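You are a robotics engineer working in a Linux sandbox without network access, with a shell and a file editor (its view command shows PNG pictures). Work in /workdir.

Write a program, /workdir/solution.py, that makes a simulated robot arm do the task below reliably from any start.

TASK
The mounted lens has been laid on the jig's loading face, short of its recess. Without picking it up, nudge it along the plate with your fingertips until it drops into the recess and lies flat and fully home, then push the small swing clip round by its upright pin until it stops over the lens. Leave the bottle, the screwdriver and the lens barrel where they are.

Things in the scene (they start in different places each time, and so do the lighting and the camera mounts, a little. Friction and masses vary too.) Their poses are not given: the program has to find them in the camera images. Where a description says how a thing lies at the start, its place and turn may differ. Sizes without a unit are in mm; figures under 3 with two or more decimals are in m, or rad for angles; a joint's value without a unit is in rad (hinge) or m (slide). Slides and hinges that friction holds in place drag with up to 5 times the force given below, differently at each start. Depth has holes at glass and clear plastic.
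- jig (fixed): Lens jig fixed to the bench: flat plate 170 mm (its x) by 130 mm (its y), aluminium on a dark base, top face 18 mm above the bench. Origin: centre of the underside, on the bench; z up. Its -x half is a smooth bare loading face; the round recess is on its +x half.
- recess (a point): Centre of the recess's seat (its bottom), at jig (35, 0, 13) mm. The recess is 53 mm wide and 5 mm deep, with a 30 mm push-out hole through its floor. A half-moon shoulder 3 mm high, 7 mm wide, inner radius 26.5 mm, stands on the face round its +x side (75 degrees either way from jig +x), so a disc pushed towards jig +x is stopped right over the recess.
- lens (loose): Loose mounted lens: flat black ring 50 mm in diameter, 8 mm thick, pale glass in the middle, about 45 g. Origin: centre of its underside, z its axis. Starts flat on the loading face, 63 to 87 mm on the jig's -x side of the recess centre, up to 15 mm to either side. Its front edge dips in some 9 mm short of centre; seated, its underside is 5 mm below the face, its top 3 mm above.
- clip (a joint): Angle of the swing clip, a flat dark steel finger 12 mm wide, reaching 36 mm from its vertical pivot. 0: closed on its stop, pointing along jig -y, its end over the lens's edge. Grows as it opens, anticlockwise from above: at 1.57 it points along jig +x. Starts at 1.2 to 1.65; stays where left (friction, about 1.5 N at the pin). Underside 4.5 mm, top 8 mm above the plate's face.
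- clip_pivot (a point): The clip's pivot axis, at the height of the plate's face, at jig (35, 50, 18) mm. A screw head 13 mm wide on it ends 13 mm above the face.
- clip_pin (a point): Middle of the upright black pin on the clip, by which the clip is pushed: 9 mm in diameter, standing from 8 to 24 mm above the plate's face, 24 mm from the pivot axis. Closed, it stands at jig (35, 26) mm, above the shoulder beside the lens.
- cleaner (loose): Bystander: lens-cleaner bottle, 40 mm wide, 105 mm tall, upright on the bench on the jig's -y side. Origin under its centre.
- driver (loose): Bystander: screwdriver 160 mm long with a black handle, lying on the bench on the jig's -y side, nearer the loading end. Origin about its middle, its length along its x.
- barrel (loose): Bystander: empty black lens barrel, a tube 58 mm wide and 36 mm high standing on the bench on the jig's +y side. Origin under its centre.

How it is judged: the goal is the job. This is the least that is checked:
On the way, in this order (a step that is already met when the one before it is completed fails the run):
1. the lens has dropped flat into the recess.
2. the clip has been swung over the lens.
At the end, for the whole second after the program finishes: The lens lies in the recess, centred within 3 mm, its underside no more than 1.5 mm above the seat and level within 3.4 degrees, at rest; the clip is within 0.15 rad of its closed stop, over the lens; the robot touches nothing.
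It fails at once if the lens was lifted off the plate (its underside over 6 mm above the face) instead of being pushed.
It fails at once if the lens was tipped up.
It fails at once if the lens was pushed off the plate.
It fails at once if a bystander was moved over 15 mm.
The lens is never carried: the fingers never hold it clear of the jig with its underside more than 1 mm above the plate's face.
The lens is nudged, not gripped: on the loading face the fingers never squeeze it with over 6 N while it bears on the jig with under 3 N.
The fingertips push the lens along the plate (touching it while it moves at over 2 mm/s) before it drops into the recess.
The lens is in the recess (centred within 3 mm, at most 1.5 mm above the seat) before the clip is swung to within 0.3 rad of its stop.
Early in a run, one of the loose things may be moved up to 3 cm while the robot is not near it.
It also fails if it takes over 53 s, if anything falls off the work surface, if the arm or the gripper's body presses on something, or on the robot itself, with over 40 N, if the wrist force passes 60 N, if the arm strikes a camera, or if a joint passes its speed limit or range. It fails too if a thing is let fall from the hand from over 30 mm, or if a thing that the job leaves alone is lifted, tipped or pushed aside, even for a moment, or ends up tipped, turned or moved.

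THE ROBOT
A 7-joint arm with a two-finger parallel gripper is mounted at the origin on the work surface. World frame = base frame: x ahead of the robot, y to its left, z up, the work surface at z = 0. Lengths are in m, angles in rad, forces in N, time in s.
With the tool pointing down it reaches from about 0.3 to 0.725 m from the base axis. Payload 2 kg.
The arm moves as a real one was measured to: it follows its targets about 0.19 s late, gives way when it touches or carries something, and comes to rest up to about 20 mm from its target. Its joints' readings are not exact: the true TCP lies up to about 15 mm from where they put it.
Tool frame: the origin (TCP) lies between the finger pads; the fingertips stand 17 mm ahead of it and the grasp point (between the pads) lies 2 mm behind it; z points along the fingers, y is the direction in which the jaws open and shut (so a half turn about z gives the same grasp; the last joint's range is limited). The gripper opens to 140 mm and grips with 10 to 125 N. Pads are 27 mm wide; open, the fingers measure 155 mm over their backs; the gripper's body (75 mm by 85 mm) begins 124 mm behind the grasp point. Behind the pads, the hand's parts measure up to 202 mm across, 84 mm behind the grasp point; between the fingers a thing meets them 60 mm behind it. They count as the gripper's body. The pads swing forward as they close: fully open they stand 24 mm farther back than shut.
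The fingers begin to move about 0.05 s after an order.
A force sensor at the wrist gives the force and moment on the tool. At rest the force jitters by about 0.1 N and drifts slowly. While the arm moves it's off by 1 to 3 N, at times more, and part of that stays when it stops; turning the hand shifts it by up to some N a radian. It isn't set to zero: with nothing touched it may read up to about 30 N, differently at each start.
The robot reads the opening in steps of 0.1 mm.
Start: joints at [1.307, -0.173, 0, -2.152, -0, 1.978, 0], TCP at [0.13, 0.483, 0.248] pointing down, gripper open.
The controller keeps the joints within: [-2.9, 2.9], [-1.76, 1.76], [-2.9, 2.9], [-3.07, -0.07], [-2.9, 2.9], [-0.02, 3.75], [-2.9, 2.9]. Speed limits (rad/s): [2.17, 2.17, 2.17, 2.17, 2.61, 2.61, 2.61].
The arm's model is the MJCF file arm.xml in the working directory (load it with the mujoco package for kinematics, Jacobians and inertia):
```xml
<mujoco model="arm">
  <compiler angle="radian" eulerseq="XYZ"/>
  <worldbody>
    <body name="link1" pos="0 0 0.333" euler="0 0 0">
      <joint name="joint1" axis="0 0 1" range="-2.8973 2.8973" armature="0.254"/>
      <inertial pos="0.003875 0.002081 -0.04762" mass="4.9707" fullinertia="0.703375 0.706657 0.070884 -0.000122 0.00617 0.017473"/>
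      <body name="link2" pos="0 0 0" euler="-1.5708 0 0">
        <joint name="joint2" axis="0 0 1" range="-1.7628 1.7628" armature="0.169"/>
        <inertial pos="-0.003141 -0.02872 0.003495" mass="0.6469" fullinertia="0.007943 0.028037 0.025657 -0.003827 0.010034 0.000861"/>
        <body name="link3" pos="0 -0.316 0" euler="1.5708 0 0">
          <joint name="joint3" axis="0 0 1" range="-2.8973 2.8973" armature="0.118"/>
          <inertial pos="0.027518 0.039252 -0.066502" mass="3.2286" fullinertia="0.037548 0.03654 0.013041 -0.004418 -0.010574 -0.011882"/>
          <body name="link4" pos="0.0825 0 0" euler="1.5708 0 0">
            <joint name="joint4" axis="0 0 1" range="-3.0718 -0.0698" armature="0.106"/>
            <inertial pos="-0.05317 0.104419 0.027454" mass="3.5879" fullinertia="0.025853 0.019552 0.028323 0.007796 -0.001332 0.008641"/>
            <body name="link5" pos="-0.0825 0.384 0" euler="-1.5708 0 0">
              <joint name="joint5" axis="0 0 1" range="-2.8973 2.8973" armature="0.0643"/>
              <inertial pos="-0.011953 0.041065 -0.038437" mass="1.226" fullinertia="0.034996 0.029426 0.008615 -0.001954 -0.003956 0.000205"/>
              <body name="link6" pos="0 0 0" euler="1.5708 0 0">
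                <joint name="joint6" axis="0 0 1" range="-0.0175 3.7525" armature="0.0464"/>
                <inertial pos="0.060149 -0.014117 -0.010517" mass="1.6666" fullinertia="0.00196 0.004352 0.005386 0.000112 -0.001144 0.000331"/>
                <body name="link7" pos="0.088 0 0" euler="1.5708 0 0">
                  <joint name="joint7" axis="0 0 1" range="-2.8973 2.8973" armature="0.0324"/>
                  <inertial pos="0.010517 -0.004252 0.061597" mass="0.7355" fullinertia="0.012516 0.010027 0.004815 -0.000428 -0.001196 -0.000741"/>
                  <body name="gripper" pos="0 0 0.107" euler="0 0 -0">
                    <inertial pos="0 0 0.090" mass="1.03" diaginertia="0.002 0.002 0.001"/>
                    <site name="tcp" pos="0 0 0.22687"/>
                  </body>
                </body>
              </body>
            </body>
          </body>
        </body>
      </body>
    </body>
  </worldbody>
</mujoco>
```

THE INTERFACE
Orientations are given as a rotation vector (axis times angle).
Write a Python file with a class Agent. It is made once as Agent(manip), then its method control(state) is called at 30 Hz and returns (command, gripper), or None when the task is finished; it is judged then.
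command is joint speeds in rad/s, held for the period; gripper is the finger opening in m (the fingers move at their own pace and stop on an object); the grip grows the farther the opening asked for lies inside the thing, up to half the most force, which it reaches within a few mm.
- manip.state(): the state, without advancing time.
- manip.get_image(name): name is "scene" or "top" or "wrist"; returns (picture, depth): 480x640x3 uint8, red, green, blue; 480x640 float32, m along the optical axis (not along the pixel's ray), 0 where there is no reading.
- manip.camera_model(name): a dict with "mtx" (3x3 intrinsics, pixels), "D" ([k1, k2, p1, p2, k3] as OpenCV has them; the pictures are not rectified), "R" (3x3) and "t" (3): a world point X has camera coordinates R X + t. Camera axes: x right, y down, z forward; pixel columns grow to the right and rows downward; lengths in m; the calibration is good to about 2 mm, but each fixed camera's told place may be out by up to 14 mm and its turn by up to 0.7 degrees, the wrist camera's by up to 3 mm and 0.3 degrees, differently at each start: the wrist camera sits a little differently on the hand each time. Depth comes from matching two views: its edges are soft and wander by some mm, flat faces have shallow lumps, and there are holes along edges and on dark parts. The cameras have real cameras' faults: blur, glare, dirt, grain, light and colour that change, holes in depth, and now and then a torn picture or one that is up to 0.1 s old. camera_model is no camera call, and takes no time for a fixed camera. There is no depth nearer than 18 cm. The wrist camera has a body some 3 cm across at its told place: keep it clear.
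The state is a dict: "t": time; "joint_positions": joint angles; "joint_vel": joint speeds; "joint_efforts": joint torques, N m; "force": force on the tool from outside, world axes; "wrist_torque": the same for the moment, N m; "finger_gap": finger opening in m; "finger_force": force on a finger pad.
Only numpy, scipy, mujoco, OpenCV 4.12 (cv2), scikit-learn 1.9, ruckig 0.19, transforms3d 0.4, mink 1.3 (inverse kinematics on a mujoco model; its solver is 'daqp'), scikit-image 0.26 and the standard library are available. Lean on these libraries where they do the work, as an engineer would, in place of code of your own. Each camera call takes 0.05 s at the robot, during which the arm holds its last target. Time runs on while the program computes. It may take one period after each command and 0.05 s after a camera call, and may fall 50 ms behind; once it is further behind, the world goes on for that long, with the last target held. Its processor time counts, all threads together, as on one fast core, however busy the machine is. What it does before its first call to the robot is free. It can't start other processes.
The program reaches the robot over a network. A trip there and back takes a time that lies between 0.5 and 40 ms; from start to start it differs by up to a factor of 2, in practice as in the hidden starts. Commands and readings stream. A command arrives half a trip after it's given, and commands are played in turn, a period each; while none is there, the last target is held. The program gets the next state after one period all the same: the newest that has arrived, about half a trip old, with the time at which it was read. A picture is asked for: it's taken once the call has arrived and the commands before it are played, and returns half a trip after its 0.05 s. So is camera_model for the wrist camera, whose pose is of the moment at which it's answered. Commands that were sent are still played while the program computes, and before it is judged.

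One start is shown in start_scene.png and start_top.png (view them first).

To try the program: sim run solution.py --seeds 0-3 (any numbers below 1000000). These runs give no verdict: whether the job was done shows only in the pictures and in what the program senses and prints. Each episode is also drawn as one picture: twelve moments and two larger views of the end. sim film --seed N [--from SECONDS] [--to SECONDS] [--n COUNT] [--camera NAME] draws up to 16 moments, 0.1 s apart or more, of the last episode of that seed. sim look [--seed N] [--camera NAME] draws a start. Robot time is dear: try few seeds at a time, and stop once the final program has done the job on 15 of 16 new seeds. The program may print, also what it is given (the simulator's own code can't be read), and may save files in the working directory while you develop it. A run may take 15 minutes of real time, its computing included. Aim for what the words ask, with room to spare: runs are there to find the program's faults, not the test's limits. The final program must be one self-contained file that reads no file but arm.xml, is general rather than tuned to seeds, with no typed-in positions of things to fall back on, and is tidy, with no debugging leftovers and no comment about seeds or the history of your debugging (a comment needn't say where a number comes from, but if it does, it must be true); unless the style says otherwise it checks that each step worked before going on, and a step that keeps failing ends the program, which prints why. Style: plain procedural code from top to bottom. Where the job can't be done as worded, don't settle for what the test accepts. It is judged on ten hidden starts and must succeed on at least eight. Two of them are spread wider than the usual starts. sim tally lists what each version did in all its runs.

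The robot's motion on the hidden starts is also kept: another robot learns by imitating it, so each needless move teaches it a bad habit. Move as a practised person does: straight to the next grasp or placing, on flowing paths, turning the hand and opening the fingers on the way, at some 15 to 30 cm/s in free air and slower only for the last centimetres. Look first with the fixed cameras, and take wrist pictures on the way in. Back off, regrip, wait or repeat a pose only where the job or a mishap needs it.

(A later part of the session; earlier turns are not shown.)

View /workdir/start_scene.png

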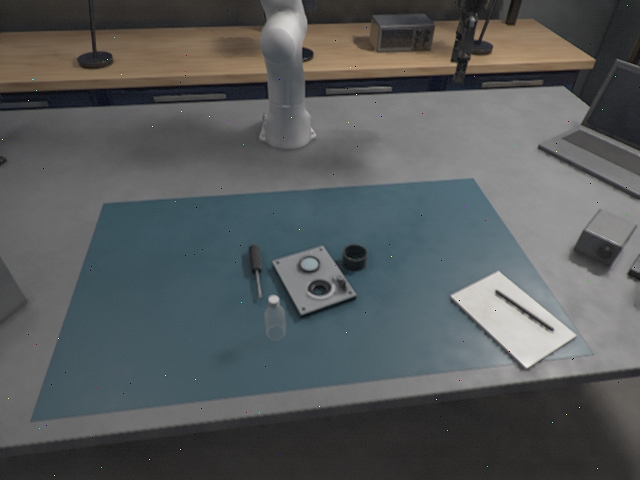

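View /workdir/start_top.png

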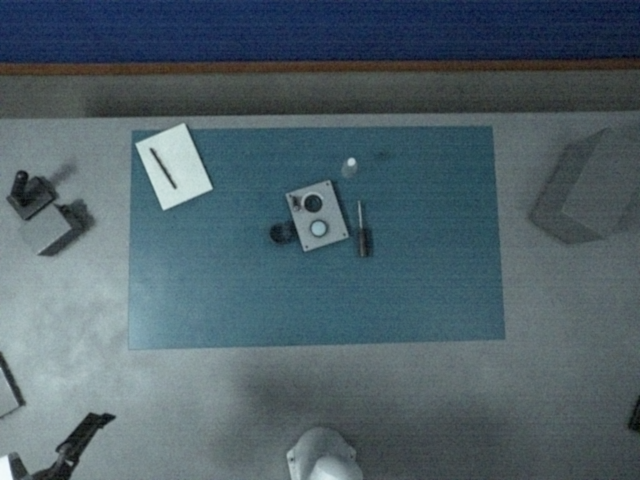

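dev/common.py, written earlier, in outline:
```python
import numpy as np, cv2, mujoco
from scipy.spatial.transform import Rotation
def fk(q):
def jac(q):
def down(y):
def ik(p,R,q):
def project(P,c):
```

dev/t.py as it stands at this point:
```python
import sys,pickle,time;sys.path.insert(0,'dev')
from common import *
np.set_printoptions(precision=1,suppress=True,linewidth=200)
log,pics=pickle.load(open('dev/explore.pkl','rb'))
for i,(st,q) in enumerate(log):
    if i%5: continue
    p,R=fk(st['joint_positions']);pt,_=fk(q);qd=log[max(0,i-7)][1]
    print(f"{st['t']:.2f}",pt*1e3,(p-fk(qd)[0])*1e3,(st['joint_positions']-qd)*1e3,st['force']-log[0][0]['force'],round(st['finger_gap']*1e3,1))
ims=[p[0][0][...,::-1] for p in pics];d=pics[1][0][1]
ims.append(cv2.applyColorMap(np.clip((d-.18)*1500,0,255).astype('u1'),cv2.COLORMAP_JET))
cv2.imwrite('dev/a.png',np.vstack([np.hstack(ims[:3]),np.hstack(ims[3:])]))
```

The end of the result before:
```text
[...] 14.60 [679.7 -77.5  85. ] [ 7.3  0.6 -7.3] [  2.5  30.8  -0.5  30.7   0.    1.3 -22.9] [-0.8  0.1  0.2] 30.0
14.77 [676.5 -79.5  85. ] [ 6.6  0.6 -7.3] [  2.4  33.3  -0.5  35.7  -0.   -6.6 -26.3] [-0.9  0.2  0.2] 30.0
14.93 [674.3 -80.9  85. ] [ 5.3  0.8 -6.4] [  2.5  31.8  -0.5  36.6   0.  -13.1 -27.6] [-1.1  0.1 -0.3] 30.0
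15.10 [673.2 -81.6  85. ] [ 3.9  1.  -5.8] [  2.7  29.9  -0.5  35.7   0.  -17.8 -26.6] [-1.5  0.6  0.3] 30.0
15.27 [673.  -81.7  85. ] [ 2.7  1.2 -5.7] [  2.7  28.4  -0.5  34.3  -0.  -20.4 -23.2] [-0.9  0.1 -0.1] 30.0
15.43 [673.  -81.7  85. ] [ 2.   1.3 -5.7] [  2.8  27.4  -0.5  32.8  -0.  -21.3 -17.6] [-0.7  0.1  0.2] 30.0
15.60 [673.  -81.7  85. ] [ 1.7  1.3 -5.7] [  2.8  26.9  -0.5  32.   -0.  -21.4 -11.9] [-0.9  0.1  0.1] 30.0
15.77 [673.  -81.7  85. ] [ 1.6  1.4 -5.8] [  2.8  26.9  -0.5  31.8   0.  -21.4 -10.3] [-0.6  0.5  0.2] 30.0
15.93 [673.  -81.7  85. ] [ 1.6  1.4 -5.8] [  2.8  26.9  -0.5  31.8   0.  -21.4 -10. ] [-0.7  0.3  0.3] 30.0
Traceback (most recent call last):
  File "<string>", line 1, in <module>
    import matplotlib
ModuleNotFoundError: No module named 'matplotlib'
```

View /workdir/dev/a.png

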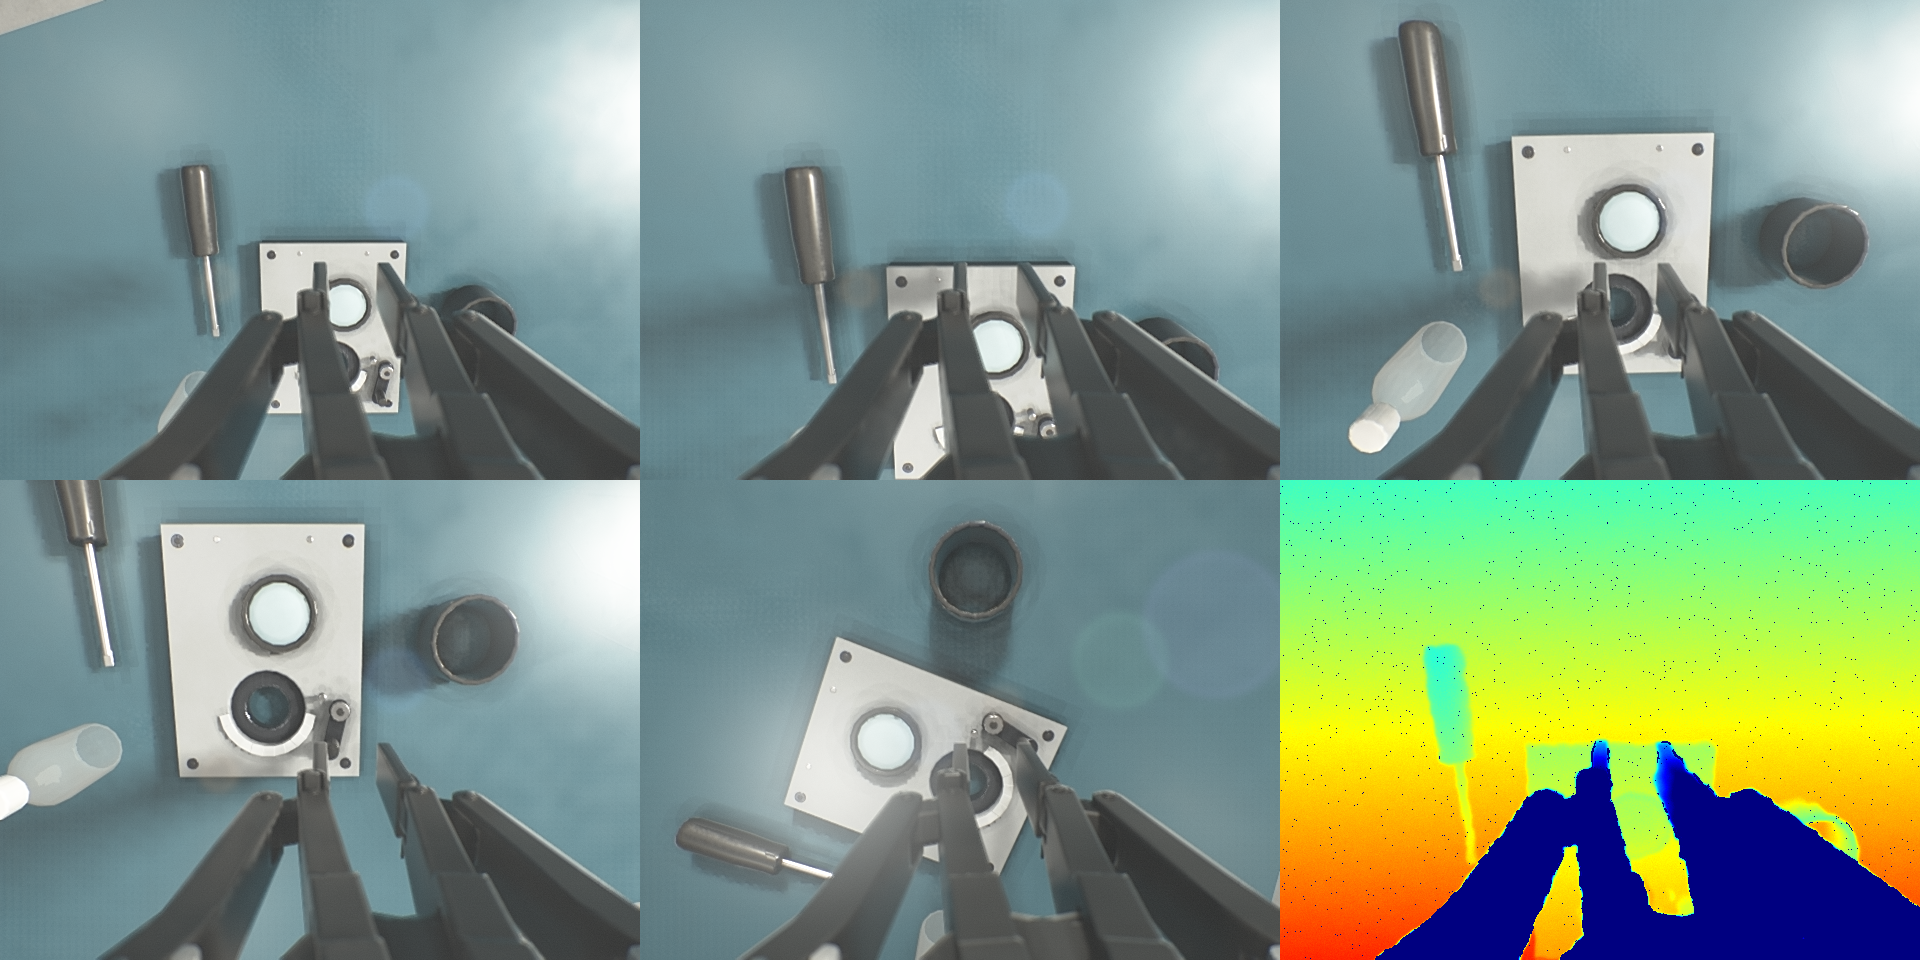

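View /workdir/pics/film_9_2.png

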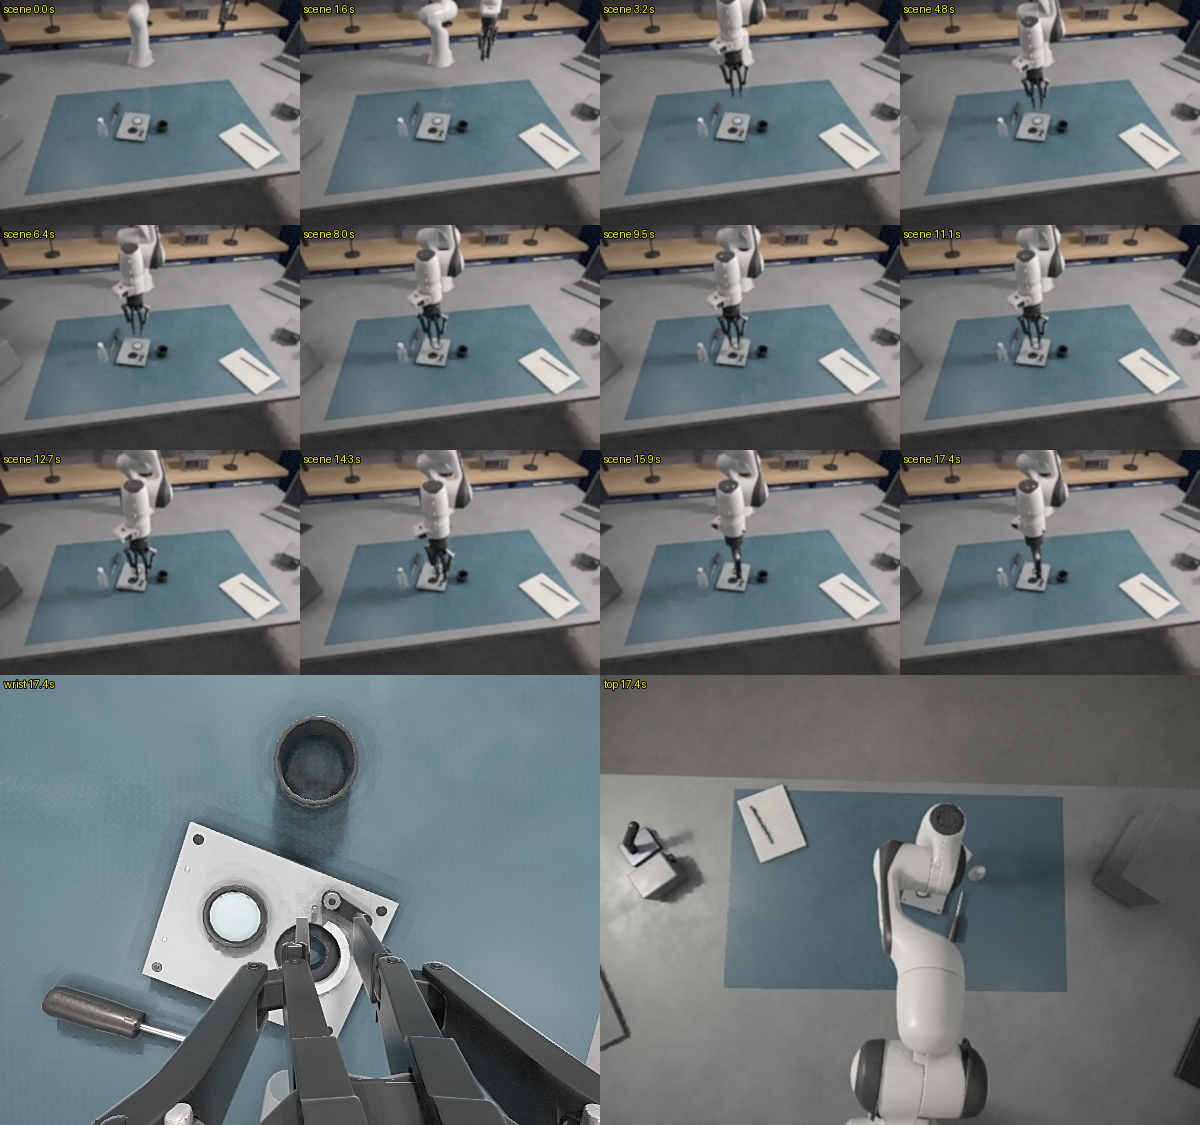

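```bash
cd /workdir; cat > dev/ident.py <<'E'
import sys,pickle,time;sys.path.insert(0,'dev')
from common import *
from scipy.optimize import least_squares
np.set_printoptions(precision=3,suppress=True,linewidth=200)
log,pics=pickle.load(open('dev/explore.pkl','rb'))
t=np.array([s['t'] for s,_ in log]);q=np.array([s['joint_positions'] for s,_ in log]);v=np.array([s['joint_vel'] for s,_ in log]);tau=np.array([s['joint_efforts'] for s,_ in log]);qd=np.array([x for _,x in log])
print(t[:6]);t[0]=t[1]-1/30
G=[];Ms=[];Js=[]
for a,b in zip(q,v):
    DATA.qpos[:]=a;DATA.qvel[:]=b;mujoco.mj_forward(MODEL,DATA);G.append(DATA.qfrc_bias.copy());M=np.zeros((7,7))
    for i in range(7): mujoco.mj_mulM(MODEL,DATA,M[i],np.eye(7)[i])
    Ms.append(M);Js.append(jac(a))
G=np.array(G);Ms=np.array(Ms);Js=np.array(Js)
for i in range(0,len(t),15):print(round(t[i],2),tau[i]-G[i],v[i])
acc=np.gradient(v,t,axis=0)
def res(x):
    Kq,Dq,Kx,Dx,dl=x[:7],x[7:14],np.repeat(x[14:16],3),np.repeat(x[16:18],3),x[18]
    e=np.array([np.interp(t-dl,t,qd[:,j]) for j in range(7)]).T-q
    Je=np.einsum('nij,nj->ni',Js,e);Jv=np.einsum('nij,nj->ni',Js,v)
    return (Kq*e-Dq*v+np.einsum('nij,ni->nj',Js,Kx*Je-Dx*Jv)-(tau-G)+x[19:26]).ravel()
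r=least_squares(res,np.r_[40,30,50,25,35,25,10,4,6,5,5,3,2,1,750,15,37,2,.08,np.zeros(7)],loss='soft_l1',f_scale=.2)
print(r.x,r.fun.reshape(-1,7).std(0))
im=pics[3][0][0][...,::-1];im2=pics[1][0][0][...,::-1]
cv2.imwrite('dev/a.png',np.hstack([cv2.resize(im[30:350,140:440],None,fx=3,fy=3,interpolation=cv2.INTER_CUBIC),cv2.resize(im2[240:400,280:430],None,fx=6,fy=6,interpolation=cv2.INTER_CUBIC)]))
E
python dev/ident.py
```

View /workdir/dev/a.png

```text
[0.    0.158 0.192 0.225 0.258 0.292]
0.12 [-0.013 -0.004 -0.036  0.336  0.015  0.066  0.024] [ 0.001  0.     0.    -0.001  0.    -0.     0.   ]
0.62 [-1.982 -2.316 -1.757 -0.143 -0.074  0.303  0.359] [-0.127 -0.035 -0.002 -0.094  0.     0.001  0.037]
1.12 [-2.947 -1.659 -2.462  0.087 -0.299  0.73   0.36 ] [-0.748 -0.431 -0.032 -0.511 -0.     0.075  0.035]
1.62 [-0.776  1.362 -0.561  1.011 -0.457  0.921 -0.267] [-1.24   0.069 -0.    -0.102 -0.     0.251 -0.101]
2.12 [ 1.081 -0.151  1.567  2.082 -0.007  0.773  0.372] [-0.632  0.683 -0.002  0.57  -0.     0.094  0.144]
2.62 [ 0.466 -1.273  1.631  1.414  0.114  0.21   0.293] [-0.102  0.234  0.     0.239 -0.    -0.     0.101]
3.12 [-0.648 -0.212  0.719  1.537  0.119  0.009  0.304] [0.    0.001 0.003 0.002 0.    0.001 0.005]
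3.62 [-0.612 -0.227  0.761  1.566  0.108  0.011  0.316] [ 0.    -0.     0.     0.     0.    -0.    -0.001]
4.21 [-0.637  1.687  0.727 -0.422  0.121  0.72   0.315] [ 0.001  0.067  0.001  0.    -0.     0.009  0.001]
4.71 [-0.635 -1.34   0.748  0.938  0.142  0.795  0.326] [-0.001  0.213  0.    -0.066 -0.002  0.252  0.   ]
5.21 [-0.631 -0.898  0.744  0.622  0.143  0.734  0.319] [ 0.    -0.     0.     0.001  0.001  0.001 -0.001]
5.71 [-0.619 -0.887  0.757  0.604  0.154  0.739  0.3  ] [ 0.    -0.001  0.001  0.     0.     0.     0.   ]
6.28 [-0.688 -0.787  0.712  0.915  0.132  0.739  0.31 ] [-0.    -0.001  0.     0.     0.001  0.002  0.   ]
6.78 [-0.818  0.685  0.629  1.568  0.116  0.27   0.225] [-0.01   0.068 -0.     0.11  -0.001 -0.001  0.   ]
7.28 [-0.775  0.108  0.687  1.628  0.057 -0.773  0.071] [-0.013  0.168  0.     0.228  0.    -0.034  0.   ]
7.78 [-0.735  0.055  0.756  1.465  0.021 -0.757 -0.056] [-0.009  0.136  0.001  0.207  0.    -0.072 -0.001]
8.28 [-0.742 -0.019  0.772  1.437  0.021 -0.772 -0.096] [-0.002  0.043  0.     0.064  0.001 -0.024  0.   ]
8.78 [-0.766  0.123  0.746  1.519  0.019 -0.761 -0.09 ] [ 0.     0.001  0.001  0.    -0.    -0.001  0.001]
9.36 [-0.65   0.132  0.839  1.545  0.025 -0.766 -0.092] [-0.     0.     0.001  0.    -0.    -0.     0.   ]
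9.86 [-0.257  0.146  0.773  1.525  0.049 -0.75   0.014] [-0.001  0.002  0.     0.002  0.     0.001  0.   ]
10.36 [-0.224  0.142  0.801  1.534  0.052 -0.768  0.009] [-0.    -0.    -0.     0.     0.     0.001  0.   ]
10.86 [-0.23  -0.41   0.79   1.511  0.05  -0.764  0.027] [ 0.     0.     0.     0.022 -0.    -0.023  0.001]
11.36 [-0.229 -0.377  0.801  1.519  0.059 -0.758  0.014] [-0.     0.001 -0.001 -0.001 -0.001  0.     0.   ]
11.86 [ 0.359  0.074  1.116  2.044  0.075 -0.716  0.071] [-0.     0.009  0.009  0.041  0.    -0.034 -0.   ]
12.36 [ 0.707  0.325  0.738  1.432  0.155 -0.773  0.309] [ 0.091  0.314  0.001  0.525  0.    -0.21   0.082]
12.86 [ 0.395 -0.328  0.383  1.652  0.12  -0.758  0.323] [ 0.     0.017  0.     0.035  0.    -0.02   0.001]
13.43 [ 0.388 -0.008  0.371  1.595  0.127 -0.758  0.312] [ 0.    -0.     0.     0.    -0.001  0.001 -0.001]
13.93 [-0.463 -0.263 -0.23   0.883  0.134 -0.731  0.418] [ 0.     0.    -0.     0.     0.     0.001  0.449]
14.43 [-0.884 -2.749 -0.575  0.134  0.078 -0.16   0.395] [-0.032 -0.002 -0.001 -0.041 -0.001 -0.     1.041]
14.93 [-0.693 -2.563 -0.432  0.241  0.046  0.561  0.274] [-0.02  -0.067 -0.001 -0.089 -0.001 -0.     0.772]
15.43 [-0.711 -2.657 -0.423  0.3    0.052  0.812  0.281] [-0.001 -0.008  0.001 -0.012  0.001  0.     0.08 ]
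15.93 [-0.749 -2.693 -0.457  0.278  0.072  0.826  0.31 ] [ 0. -0. -0.  0.  0. -0.  0.]
[ 58.106  48.98   49.002  22.388 786.593  30.281  17.595   9.484   9.111 -36.438   5.635  18.158   4.803   2.91  208.879   0.194  25.831  -0.145   0.081   0.066  -0.286  -0.101   0.627   0.059
   0.109   0.042] [0.175 0.225 0.266 0.283 0.124 0.158 0.133]
```

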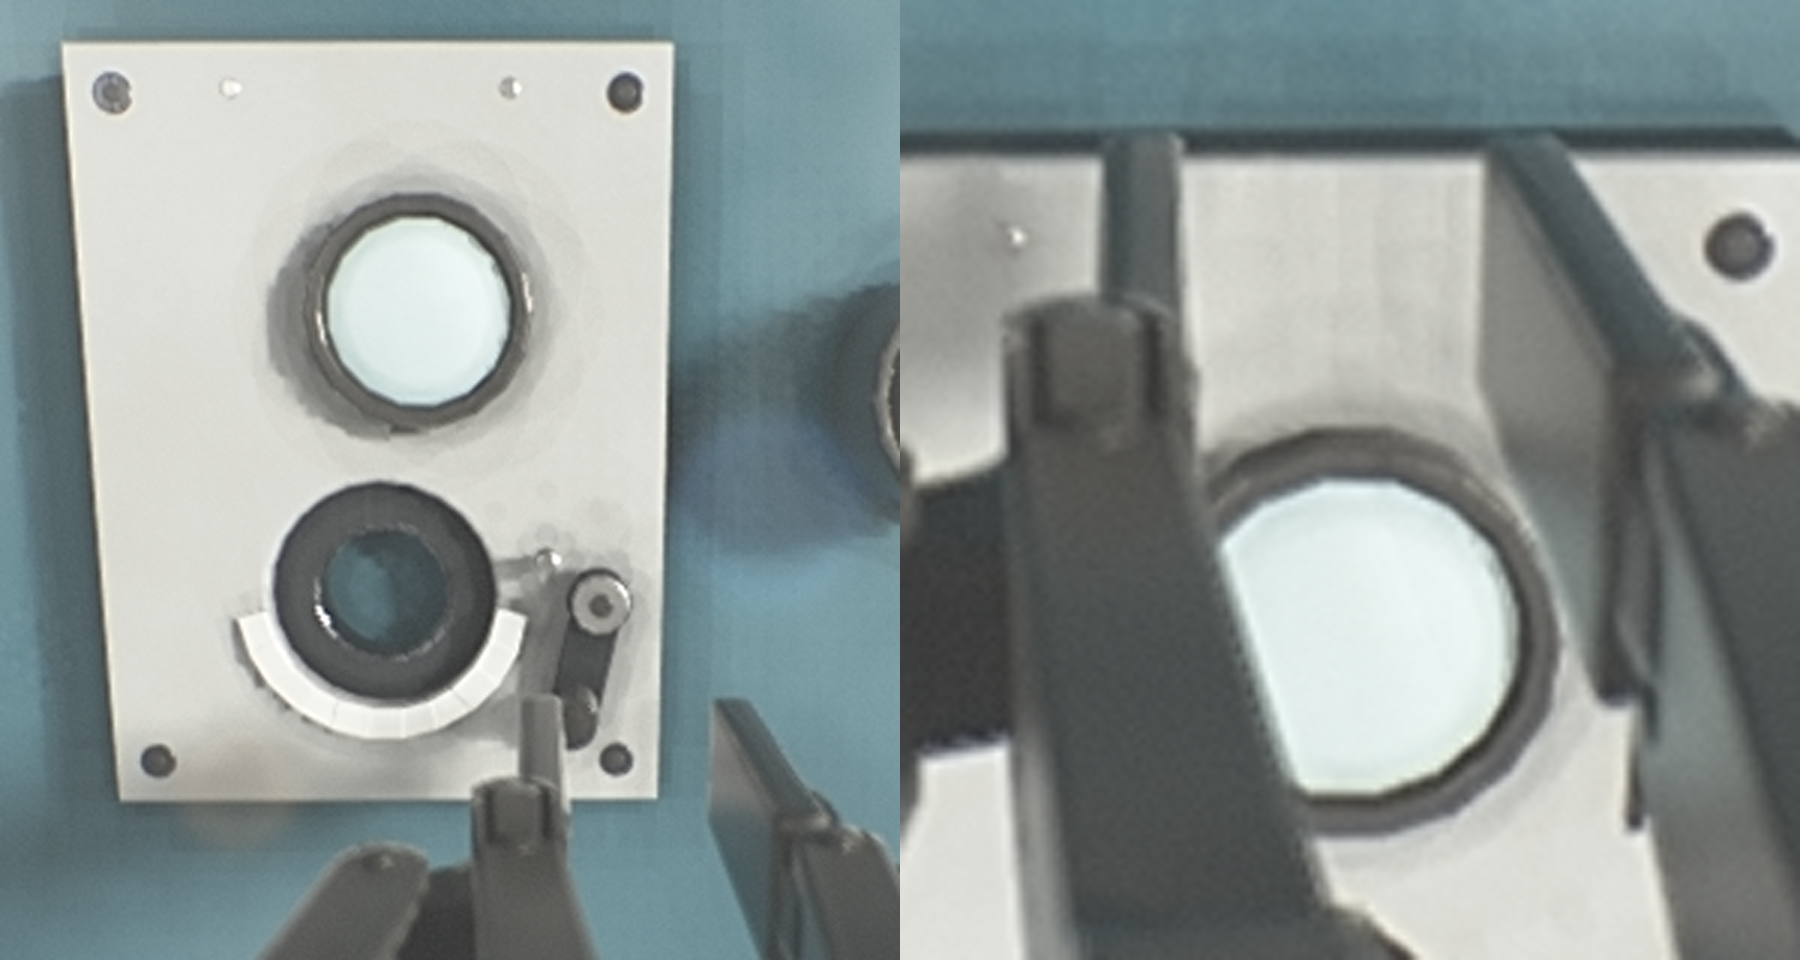

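```bash
cd /workdir; cat > dev/ident2.py <<'E'
exec(open('dev/ident.py').read().split('for i in range(0,len(t),15)')[0])
acc=np.gradient(v,t,axis=0);Ma=np.einsum('nij,nj->ni',Ms,acc)
tt=[];qq=[]
for i in range(len(t)):
    tt+=[t[i],t[i]+1/30-1e-3];qq+=[qd[max(i-1,0)],qd[i]]
tt=np.maximum.accumulate(tt);qq=np.array(qq)
x0=np.r_[40,30,50,25,35,25,10,4,6,5,5,3,2,1,400,15,37,2,.03,np.zeros(7)]
def ctrl(x):
    Kq,Dq,Kx,Dx,dl=x[:7],x[7:14],np.repeat(x[14:16],3),np.repeat(x[16:18],3),x[18]
    e=np.array([np.interp(t-dl,tt,qq[:,j]) for j in range(7)]).T-q
    Je=np.einsum('nij,nj->ni',Js,e);Jv=np.einsum('nij,nj->ni',Js,v)
    return Kq*e-Dq*v+np.einsum('nij,ni->nj',Js,Kx*Je-Dx*Jv)
for w in (100,1,.1):
    res=lambda x:np.r_[(ctrl(x)-(tau-G)+x[19:26]).ravel(),w*(x[:18]/x0[:18]-1)]
    r=least_squares(res,x0,x_scale='jac');print(r.x,r.fun[:-18].reshape(-1,7).std(0))
F=tau-G-Ma
for j in range(7):
    print(j,[(lo,round(np.median(F[m,j]),2)) for lo,hi in zip([-2,-.4,-.1,-.02,.004,.02,.1,.4],[-.4,-.1,-.02,-.004,.02,.1,.4,2]) if (m:=(v[:,j]>lo)&(v[:,j]<hi)).sum()>2])
E
python dev/ident2.py | sed 's/np.float64//g'
```

```text
[0.    0.158 0.192 0.225 0.258 0.292]
[ 39.757  30.492  49.946  24.94   35.     24.918   9.999   4.027   5.916   4.998   5.03    3.      2.002   1.    390.373  15.002  37.348   1.991   0.09   -0.102   0.043  -0.206   0.303  -0.005
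  -0.04    0.037] [0.283 0.459 0.402 0.474 0.19  0.382 0.047]
[ 55.358  48.546  52.562  21.505  35.063  30.078  11.26    9.192   8.787  -6.101   5.651   3.039   4.595   1.741 231.428   1.097  27.259   0.018   0.05    0.016  -0.258  -0.137   0.553   0.071
   0.081   0.062] [0.154 0.198 0.278 0.295 0.154 0.2   0.128]
[ 57.885  50.141  53.188  20.792  41.014  32.141  17.467   9.304   9.066 -27.626   5.388   5.87    5.194   2.719 229.568  -1.114  27.568  -0.289   0.052   0.018  -0.254  -0.172   0.557   0.076
   0.105   0.037] [0.177 0.198 0.252 0.278 0.141 0.187 0.124]
0 [(-2, (-0.95)), (-0.4, (-0.79)), (-0.1, (-0.79)), (-0.02, (-0.77)), (0.02, (0.95))]
1 [(-2, (-1.57)), (-0.4, (-1.67)), (-0.1, (-2.7)), (-0.02, (-2.71)), (0.004, (0.13)), (0.02, (0.15)), (0.1, (0.17)), (0.4, (0.2))]
2 [(-0.1, (-0.89)), (-0.02, (-0.75)), (0.004, (0.86)), (0.02, (0.91))]
3 [(-2, (0.15)), (-0.4, (0.17)), (-0.1, (0.22)), (-0.02, (0.23)), (0.004, (1.55)), (0.02, (1.56)), (0.1, (1.56)), (0.4, (1.68))]
4 []
5 [(-0.4, (-0.75)), (-0.1, (-0.76)), (-0.02, (-0.76)), (0.004, (0.73)), (0.02, (0.73)), (0.1, (0.73))]
6 [(-0.1, (-0.28)), (0.004, (0.31)), (0.02, (0.32)), (0.1, (0.33)), (0.4, (0.36))]
```

```bash
cd /workdir; cat > dev/plant.py <<'E'
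import sys,pickle;sys.path.insert(0,'dev')
from common import *
class Plant:
    def __init__(s,q,x):
        s.m=mujoco.MjModel.from_xml_path('arm.xml');s.m.opt.timestep=1/300;s.d=mujoco.MjData(s.m)
        s.K,s.D,s.Kx,s.Dx,s.dl,s.f,s.b=x[:7],x[7:14],np.repeat(x[14:16],3),np.repeat(x[16:18],3),x[18],x[19:26],x[26:33]
        s.m.dof_frictionloss[:]=s.f;s.m.dof_solimp[:,:2]=.9999;s.m.dof_solref[:,0]=.007
        s.d.qpos[:]=q;s.T=[0.];s.Q=[q.copy()];s.J=np.zeros((6,7));mujoco.mj_forward(s.m,s.d);s.i=0
    def step(s,qd,dt=1/30):
        s.T.append(s.T[-1]+dt);s.Q.append(qd.copy());d=s.d
        while d.time<s.T[-1]-1e-3:
            tq=max(d.time-s.dl,0)
            while s.T[s.i+1]<tq:s.i+=1
            i=s.i;e=s.Q[i]+(s.Q[i+1]-s.Q[i])*(tq-s.T[i])/(s.T[i+1]-s.T[i])-d.qpos
            mujoco.mj_jacSite(s.m,d,s.J[:3],s.J[3:],0);J=s.J
            d.qfrc_applied[:]=d.qfrc_bias+s.K*e-s.D*d.qvel+J.T@(s.Kx*(J@e)-s.Dx*(J@d.qvel))-s.b
            mujoco.mj_step(s.m,d)
        return d.qpos.copy()
if __name__=='__main__':
    from scipy.optimize import least_squares
    np.set_printoptions(precision=3,suppress=True,linewidth=200)
    log,_=pickle.load(open('dev/explore.pkl','rb'))
    t=np.array([s['t'] for s,_ in log]);q=np.array([s['joint_positions'] for s,_ in log]);qd=np.array([x for _,x in log]);t[0]=t[1]-1/30
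    x0=np.r_[50,45,50,23,35,28,15,8,8,6,5.5,3,4.5,2,250,3,27,.5,.05,.85,1.4,.85,.68,.75,.75,.3,0.05,-1,0,.3,0,0,0]
    sc=np.r_[x0[:14],250,15,27,2,.05,x0[19:26]*.1,np.ones(7)]
    def res(x):
        P=Plant(q[0],x);o=[]
        for i in range(len(t)-1):
            a=P.step(qd[i])
            if t[i+1]-t[i]>.04:a=P.step(qd[i],t[i+1]-t[i]-1/30)
            o.append(a-q[i+1])
        return np.r_[np.ravel(o)*1e3,8*(x-x0)/sc]
    r=least_squares(lambda z:res(x0+(z-1)*sc),np.ones(33),diff_step=5e-3,max_nfev=15);x=x0+(r.x-1)*sc
    print(x,r.fun[:-33].reshape(-1,7).std(0));np.save('dev/x.npy',x)
E
time python dev/plant.py
```

```text
[ 45.788  53.948  55.322  17.787  72.57   41.645  15.391   7.048   9.937  -1.504   4.101   4.415   5.665   2.052 286.365  10.231  27.993   1.537   0.072   0.802   1.224   0.795   0.624   0.876
   1.04    0.291   0.233  -0.907   0.419   0.344  -0.494  -0.177   0.002] [1.16  1.895 1.881 1.941 0.703 1.623 1.044]

real	0m39.464s
user	0m42.937s
sys	0m0.140s
```

```bash
cd /workdir; cat > dev/tune.py <<'E'
from plant import *
from scipy.interpolate import CubicHermiteSpline as H
np.set_printoptions(precision=1,suppress=True,linewidth=200)
X=np.load('dev/x.npy');X[9]=5
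KQ=np.array([48,52,55,20,60,38,15.]);KX=np.array([280]*3+[8]*3);FR=np.array([.8,1.25,0,.65,0,.85,.29])
def run(par,seed,show=False):
    kp,ki,ff,lead,lag,w=par
    rg=np.random.default_rng(seed);x=X.copy();x[19:26]*=rg.uniform(.75,1.25,7);x[26:33]*=rg.uniform(.3,1.5,7);x[18]+=rg.uniform(-.015,.025)
    q=np.array([1.307,-.173,0,-2.152,0,1.978,0]);P=Plant(q,x);p0,_=fk(q)
    a=rg.uniform(-.6,.6);s=np.array([rg.uniform(.38,.58),rg.uniform(-.12,.12),.035,a]);d=np.array([np.cos(a),np.sin(a),0,0]);z=np.eye(4)[2]
    sp=H([0,2.6,3.5,4.5,4.9,5.3,7.3,8.0,8.6],[np.r_[p0,1.307],s+.09*z,s+.02*z,s,s+.0025*z,s+.0025*z+.006*d,s+.0025*z+.076*d,s+.0025*z+.09*d,s+.0025*z+.09*d],[0*z,-.08*z,-.03*z,-.015*z,0*z,.03*d,.035*d,0*z,0*z])
    qr=q.copy();drag=np.zeros(7);I=np.zeros(3);T=[0];Hs=[p0];qm=q.copy();out=[];qc0=q.copy();vv=np.zeros(7)
    for i in range(258):
        t=i/30;r=sp(t+1/30);T.append(t+lag);Hs.append(r[:3]);h=np.array(Hs)
        pm,Rm=fk(qm);e=np.array([np.interp(t,T,h[:,j]) for j in range(3)])-pm
        I+=ki*e/30
        qn=ik(r[:3],down(r[3]),qr);v=(qn-qr)*30;qr=qn;vv+=.5*(v-vv)
        qc=ik(r[:3]+I+kp*e,down(r[3]),qr)
        drag=np.clip(drag+(qc-qc0)/w,-1,1);qc0=qc
        J=jac(qr);K=np.diag(KQ)+J.T@(KX[:,None]*J)
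        qm=P.step(qc+lead*vv+np.linalg.solve(K,ff*FR*drag))
        out.append(np.r_[t,e@d[:3]*1e3,e@[-d[1],d[0],0]*1e3,e[2]*1e3,(pm[2]-.035)*1e3,1e3*Rm[:2,2]])
    out=np.array(out)
    if show:print(out[::5])
    return np.r_[abs(out[:100,1:4]).max(),abs(out[115:135,1:3]).max(),abs(out[165:,1:4]).max(0)]
if __name__=='__main__':
  for par in [(0,3,0,0,.25,.004),(1,5,0,0,.25,.004),(0,3,.8,0,.25,.004),(.7,4,.8,0,.25,.004),(.7,4,.8,.12,.14,.004),(1,6,.8,.12,.14,.004),(1,6,.7,.12,.14,.008),(.7,4,.8,.12,.14,.002),(.7,4,.9,.12,.14,.008),(1.5,6,.7,.12,.14,.004)]:
    R=np.array([run(par,s) for s in range(10)]);print(par,R.mean(0),R.max(0))
E
time python dev/tune.py
```

```text
Still running in the background as job /tmp/bash_jobs.1000/c3665795b119 (pid 3585).
WARNING: Nan, Inf or huge value in QACC at DOF 0. The simulation is unstable. Time = 8.5600.
```

```bash
cd /workdir; kill -- -$(cat /tmp/bash_jobs.1000/c3665795b119/pid); rm -f MUJOCO_LOG.TXT; sed -i 's/while d.time<s.T\[-1\]-1e-3:/for _ in range(round(dt*300)):/' dev/plant.py; cd dev; ln -sf ../arm.xml .; timeout 60 python -c "
from tune import *
" 2>&1 | tail -1; cd ..; timeout 100 python -c "
import sys;sys.path.insert(0,'dev')
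from tune import *
print(run((0,3,0,0,.25,.004),0,True))"
```

```text
FileNotFoundError: [Errno 2] No such file or directory: 'dev/x.npy'
[[  0.    0.    0.    0.  212.8  -0.3  -1. ]
 [  0.2   0.2  -0.1   0.  212.8  -0.3  -1. ]
 [  0.3   0.6  -0.5   1.4 211.1  -1.6  -4.3]
 [  0.5   2.3  -2.7   4.5 206.4  -5.  -14.2]
 [  0.7   1.3  -3.7   5.2 203.   -9.2 -21.9]
 [  0.8  -1.2  -2.9   2.5 201.8 -13.2 -23.5]
 [  1.   -2.9  -0.6  -1.5 200.8 -17.  -22.1]
 [  1.2  -2.6   2.   -4.5 197.7 -20.  -18.9]
 [  1.3  -1.5   3.1  -4.9 191.1 -19.9 -12.3]
 [  1.5   0.1   4.1  -4.2 182.5 -15.6  -4.3]
 [  1.7   2.1   5.6  -4.9 174.3  -5.3   4. ]
 [  1.8   4.3   6.8  -2.8 162.6   1.7   6.6]
 [  2.    4.7   5.5  -0.7 150.2   4.8   5.6]
 [  2.2   3.4   2.8   0.7 137.7   4.5   3.3]
 [  2.3   1.5   0.1   1.9 124.9   2.    1. ]
 [  2.5  -0.1  -1.7   2.7 111.9  -1.6  -0.7]
 [  2.7  -1.   -2.4   2.9  99.   -5.7  -1.8]
 [  2.8  -2.1  -2.3   2.5  86.2  -9.3  -2.4]
 [  3.   -3.8  -3.4  -0.5  74.6 -10.1  -2.7]
 [  3.2  -3.2  -3.4  -2.6  61.1 -10.5  -3. ]
 [  3.3  -1.   -2.3  -2.2  45.8 -11.5  -3.3]
 [  3.5   0.9  -0.9  -0.7  31.5 -12.5  -3.6]
 [  3.7   1.4   0.3   0.7  21.1 -13.   -3.9]
 [  3.8   0.7   0.6   1.2  15.5 -12.1  -4. ]
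 [  4.   -0.1   0.5   0.4  12.2 -10.9  -4.1]
 [  4.2  -0.6   0.3  -0.5   9.6 -10.3  -4.2]
 [  4.3  -0.9   0.2  -0.8   6.9 -10.1  -4.3]
 [  4.5  -0.9   0.2  -0.6   3.9 -10.2  -4.4]
 [  4.7  -0.5   0.2  -0.1   0.9 -10.5  -4.4]
 [  4.8  -0.    0.2   0.4  -0.7 -11.4  -4.3]
 [  5.    0.    0.1   2.3  -0.7 -11.4  -4.3]
 [  5.2   0.1   0.1   3.2  -0.7 -11.4  -4.3]
 [  5.3   1.3  -0.1   2.9  -0.4 -10.5  -4.3]
 [  5.5   1.9  -0.7   0.7   1.8  -5.   -4.2]
 [  5.7   1.5  -0.8  -2.1   4.6   2.9  -4. ]
 [  5.8   0.5  -0.4  -2.8   5.3   8.3  -4.1]
 [  6.   -0.2  -0.   -1.3   3.8  10.8  -4.4]
 [  6.2  -0.7  -0.    0.8   1.7  12.7  -4.7]
 [  6.3  -1.   -0.3   2.2   0.3  15.9  -4.9]
 [  6.5  -0.9  -0.5   2.4   0.1  18.1  -5.2]
 [  6.7  -0.6  -0.4   1.4   1.1  18.9  -5.4]
 [  6.8  -0.3  -0.2  -0.    2.5  19.5  -5.6]
 [  7.   -0.   -0.   -0.9   3.4  19.7  -5.9]
 [  7.2   0.2   0.1  -0.9   3.4  19.6  -6.2]
 [  7.3   0.2   0.2  -0.4   2.9  19.4  -6.4]
 [  7.5   0.2   0.1   0.2   2.3  19.1  -6.7]
 [  7.7   0.1  -0.    0.5   2.   18.7  -7. ]
 [  7.8  -0.1  -0.1   0.6   1.9  18.3  -7.1]
 [  8.   -0.3  -0.1   0.6   1.9  17.8  -7.3]
 [  8.2  -0.4  -0.2   0.5   2.   17.1  -7.3]
 [  8.3  -0.5  -0.2   0.4   2.1  16.7  -7.3]
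 [  8.5  -0.4  -0.2   0.4   2.1  16.3  -7.3]]
[6.8 0.9 1.9 0.9 2.9]
```

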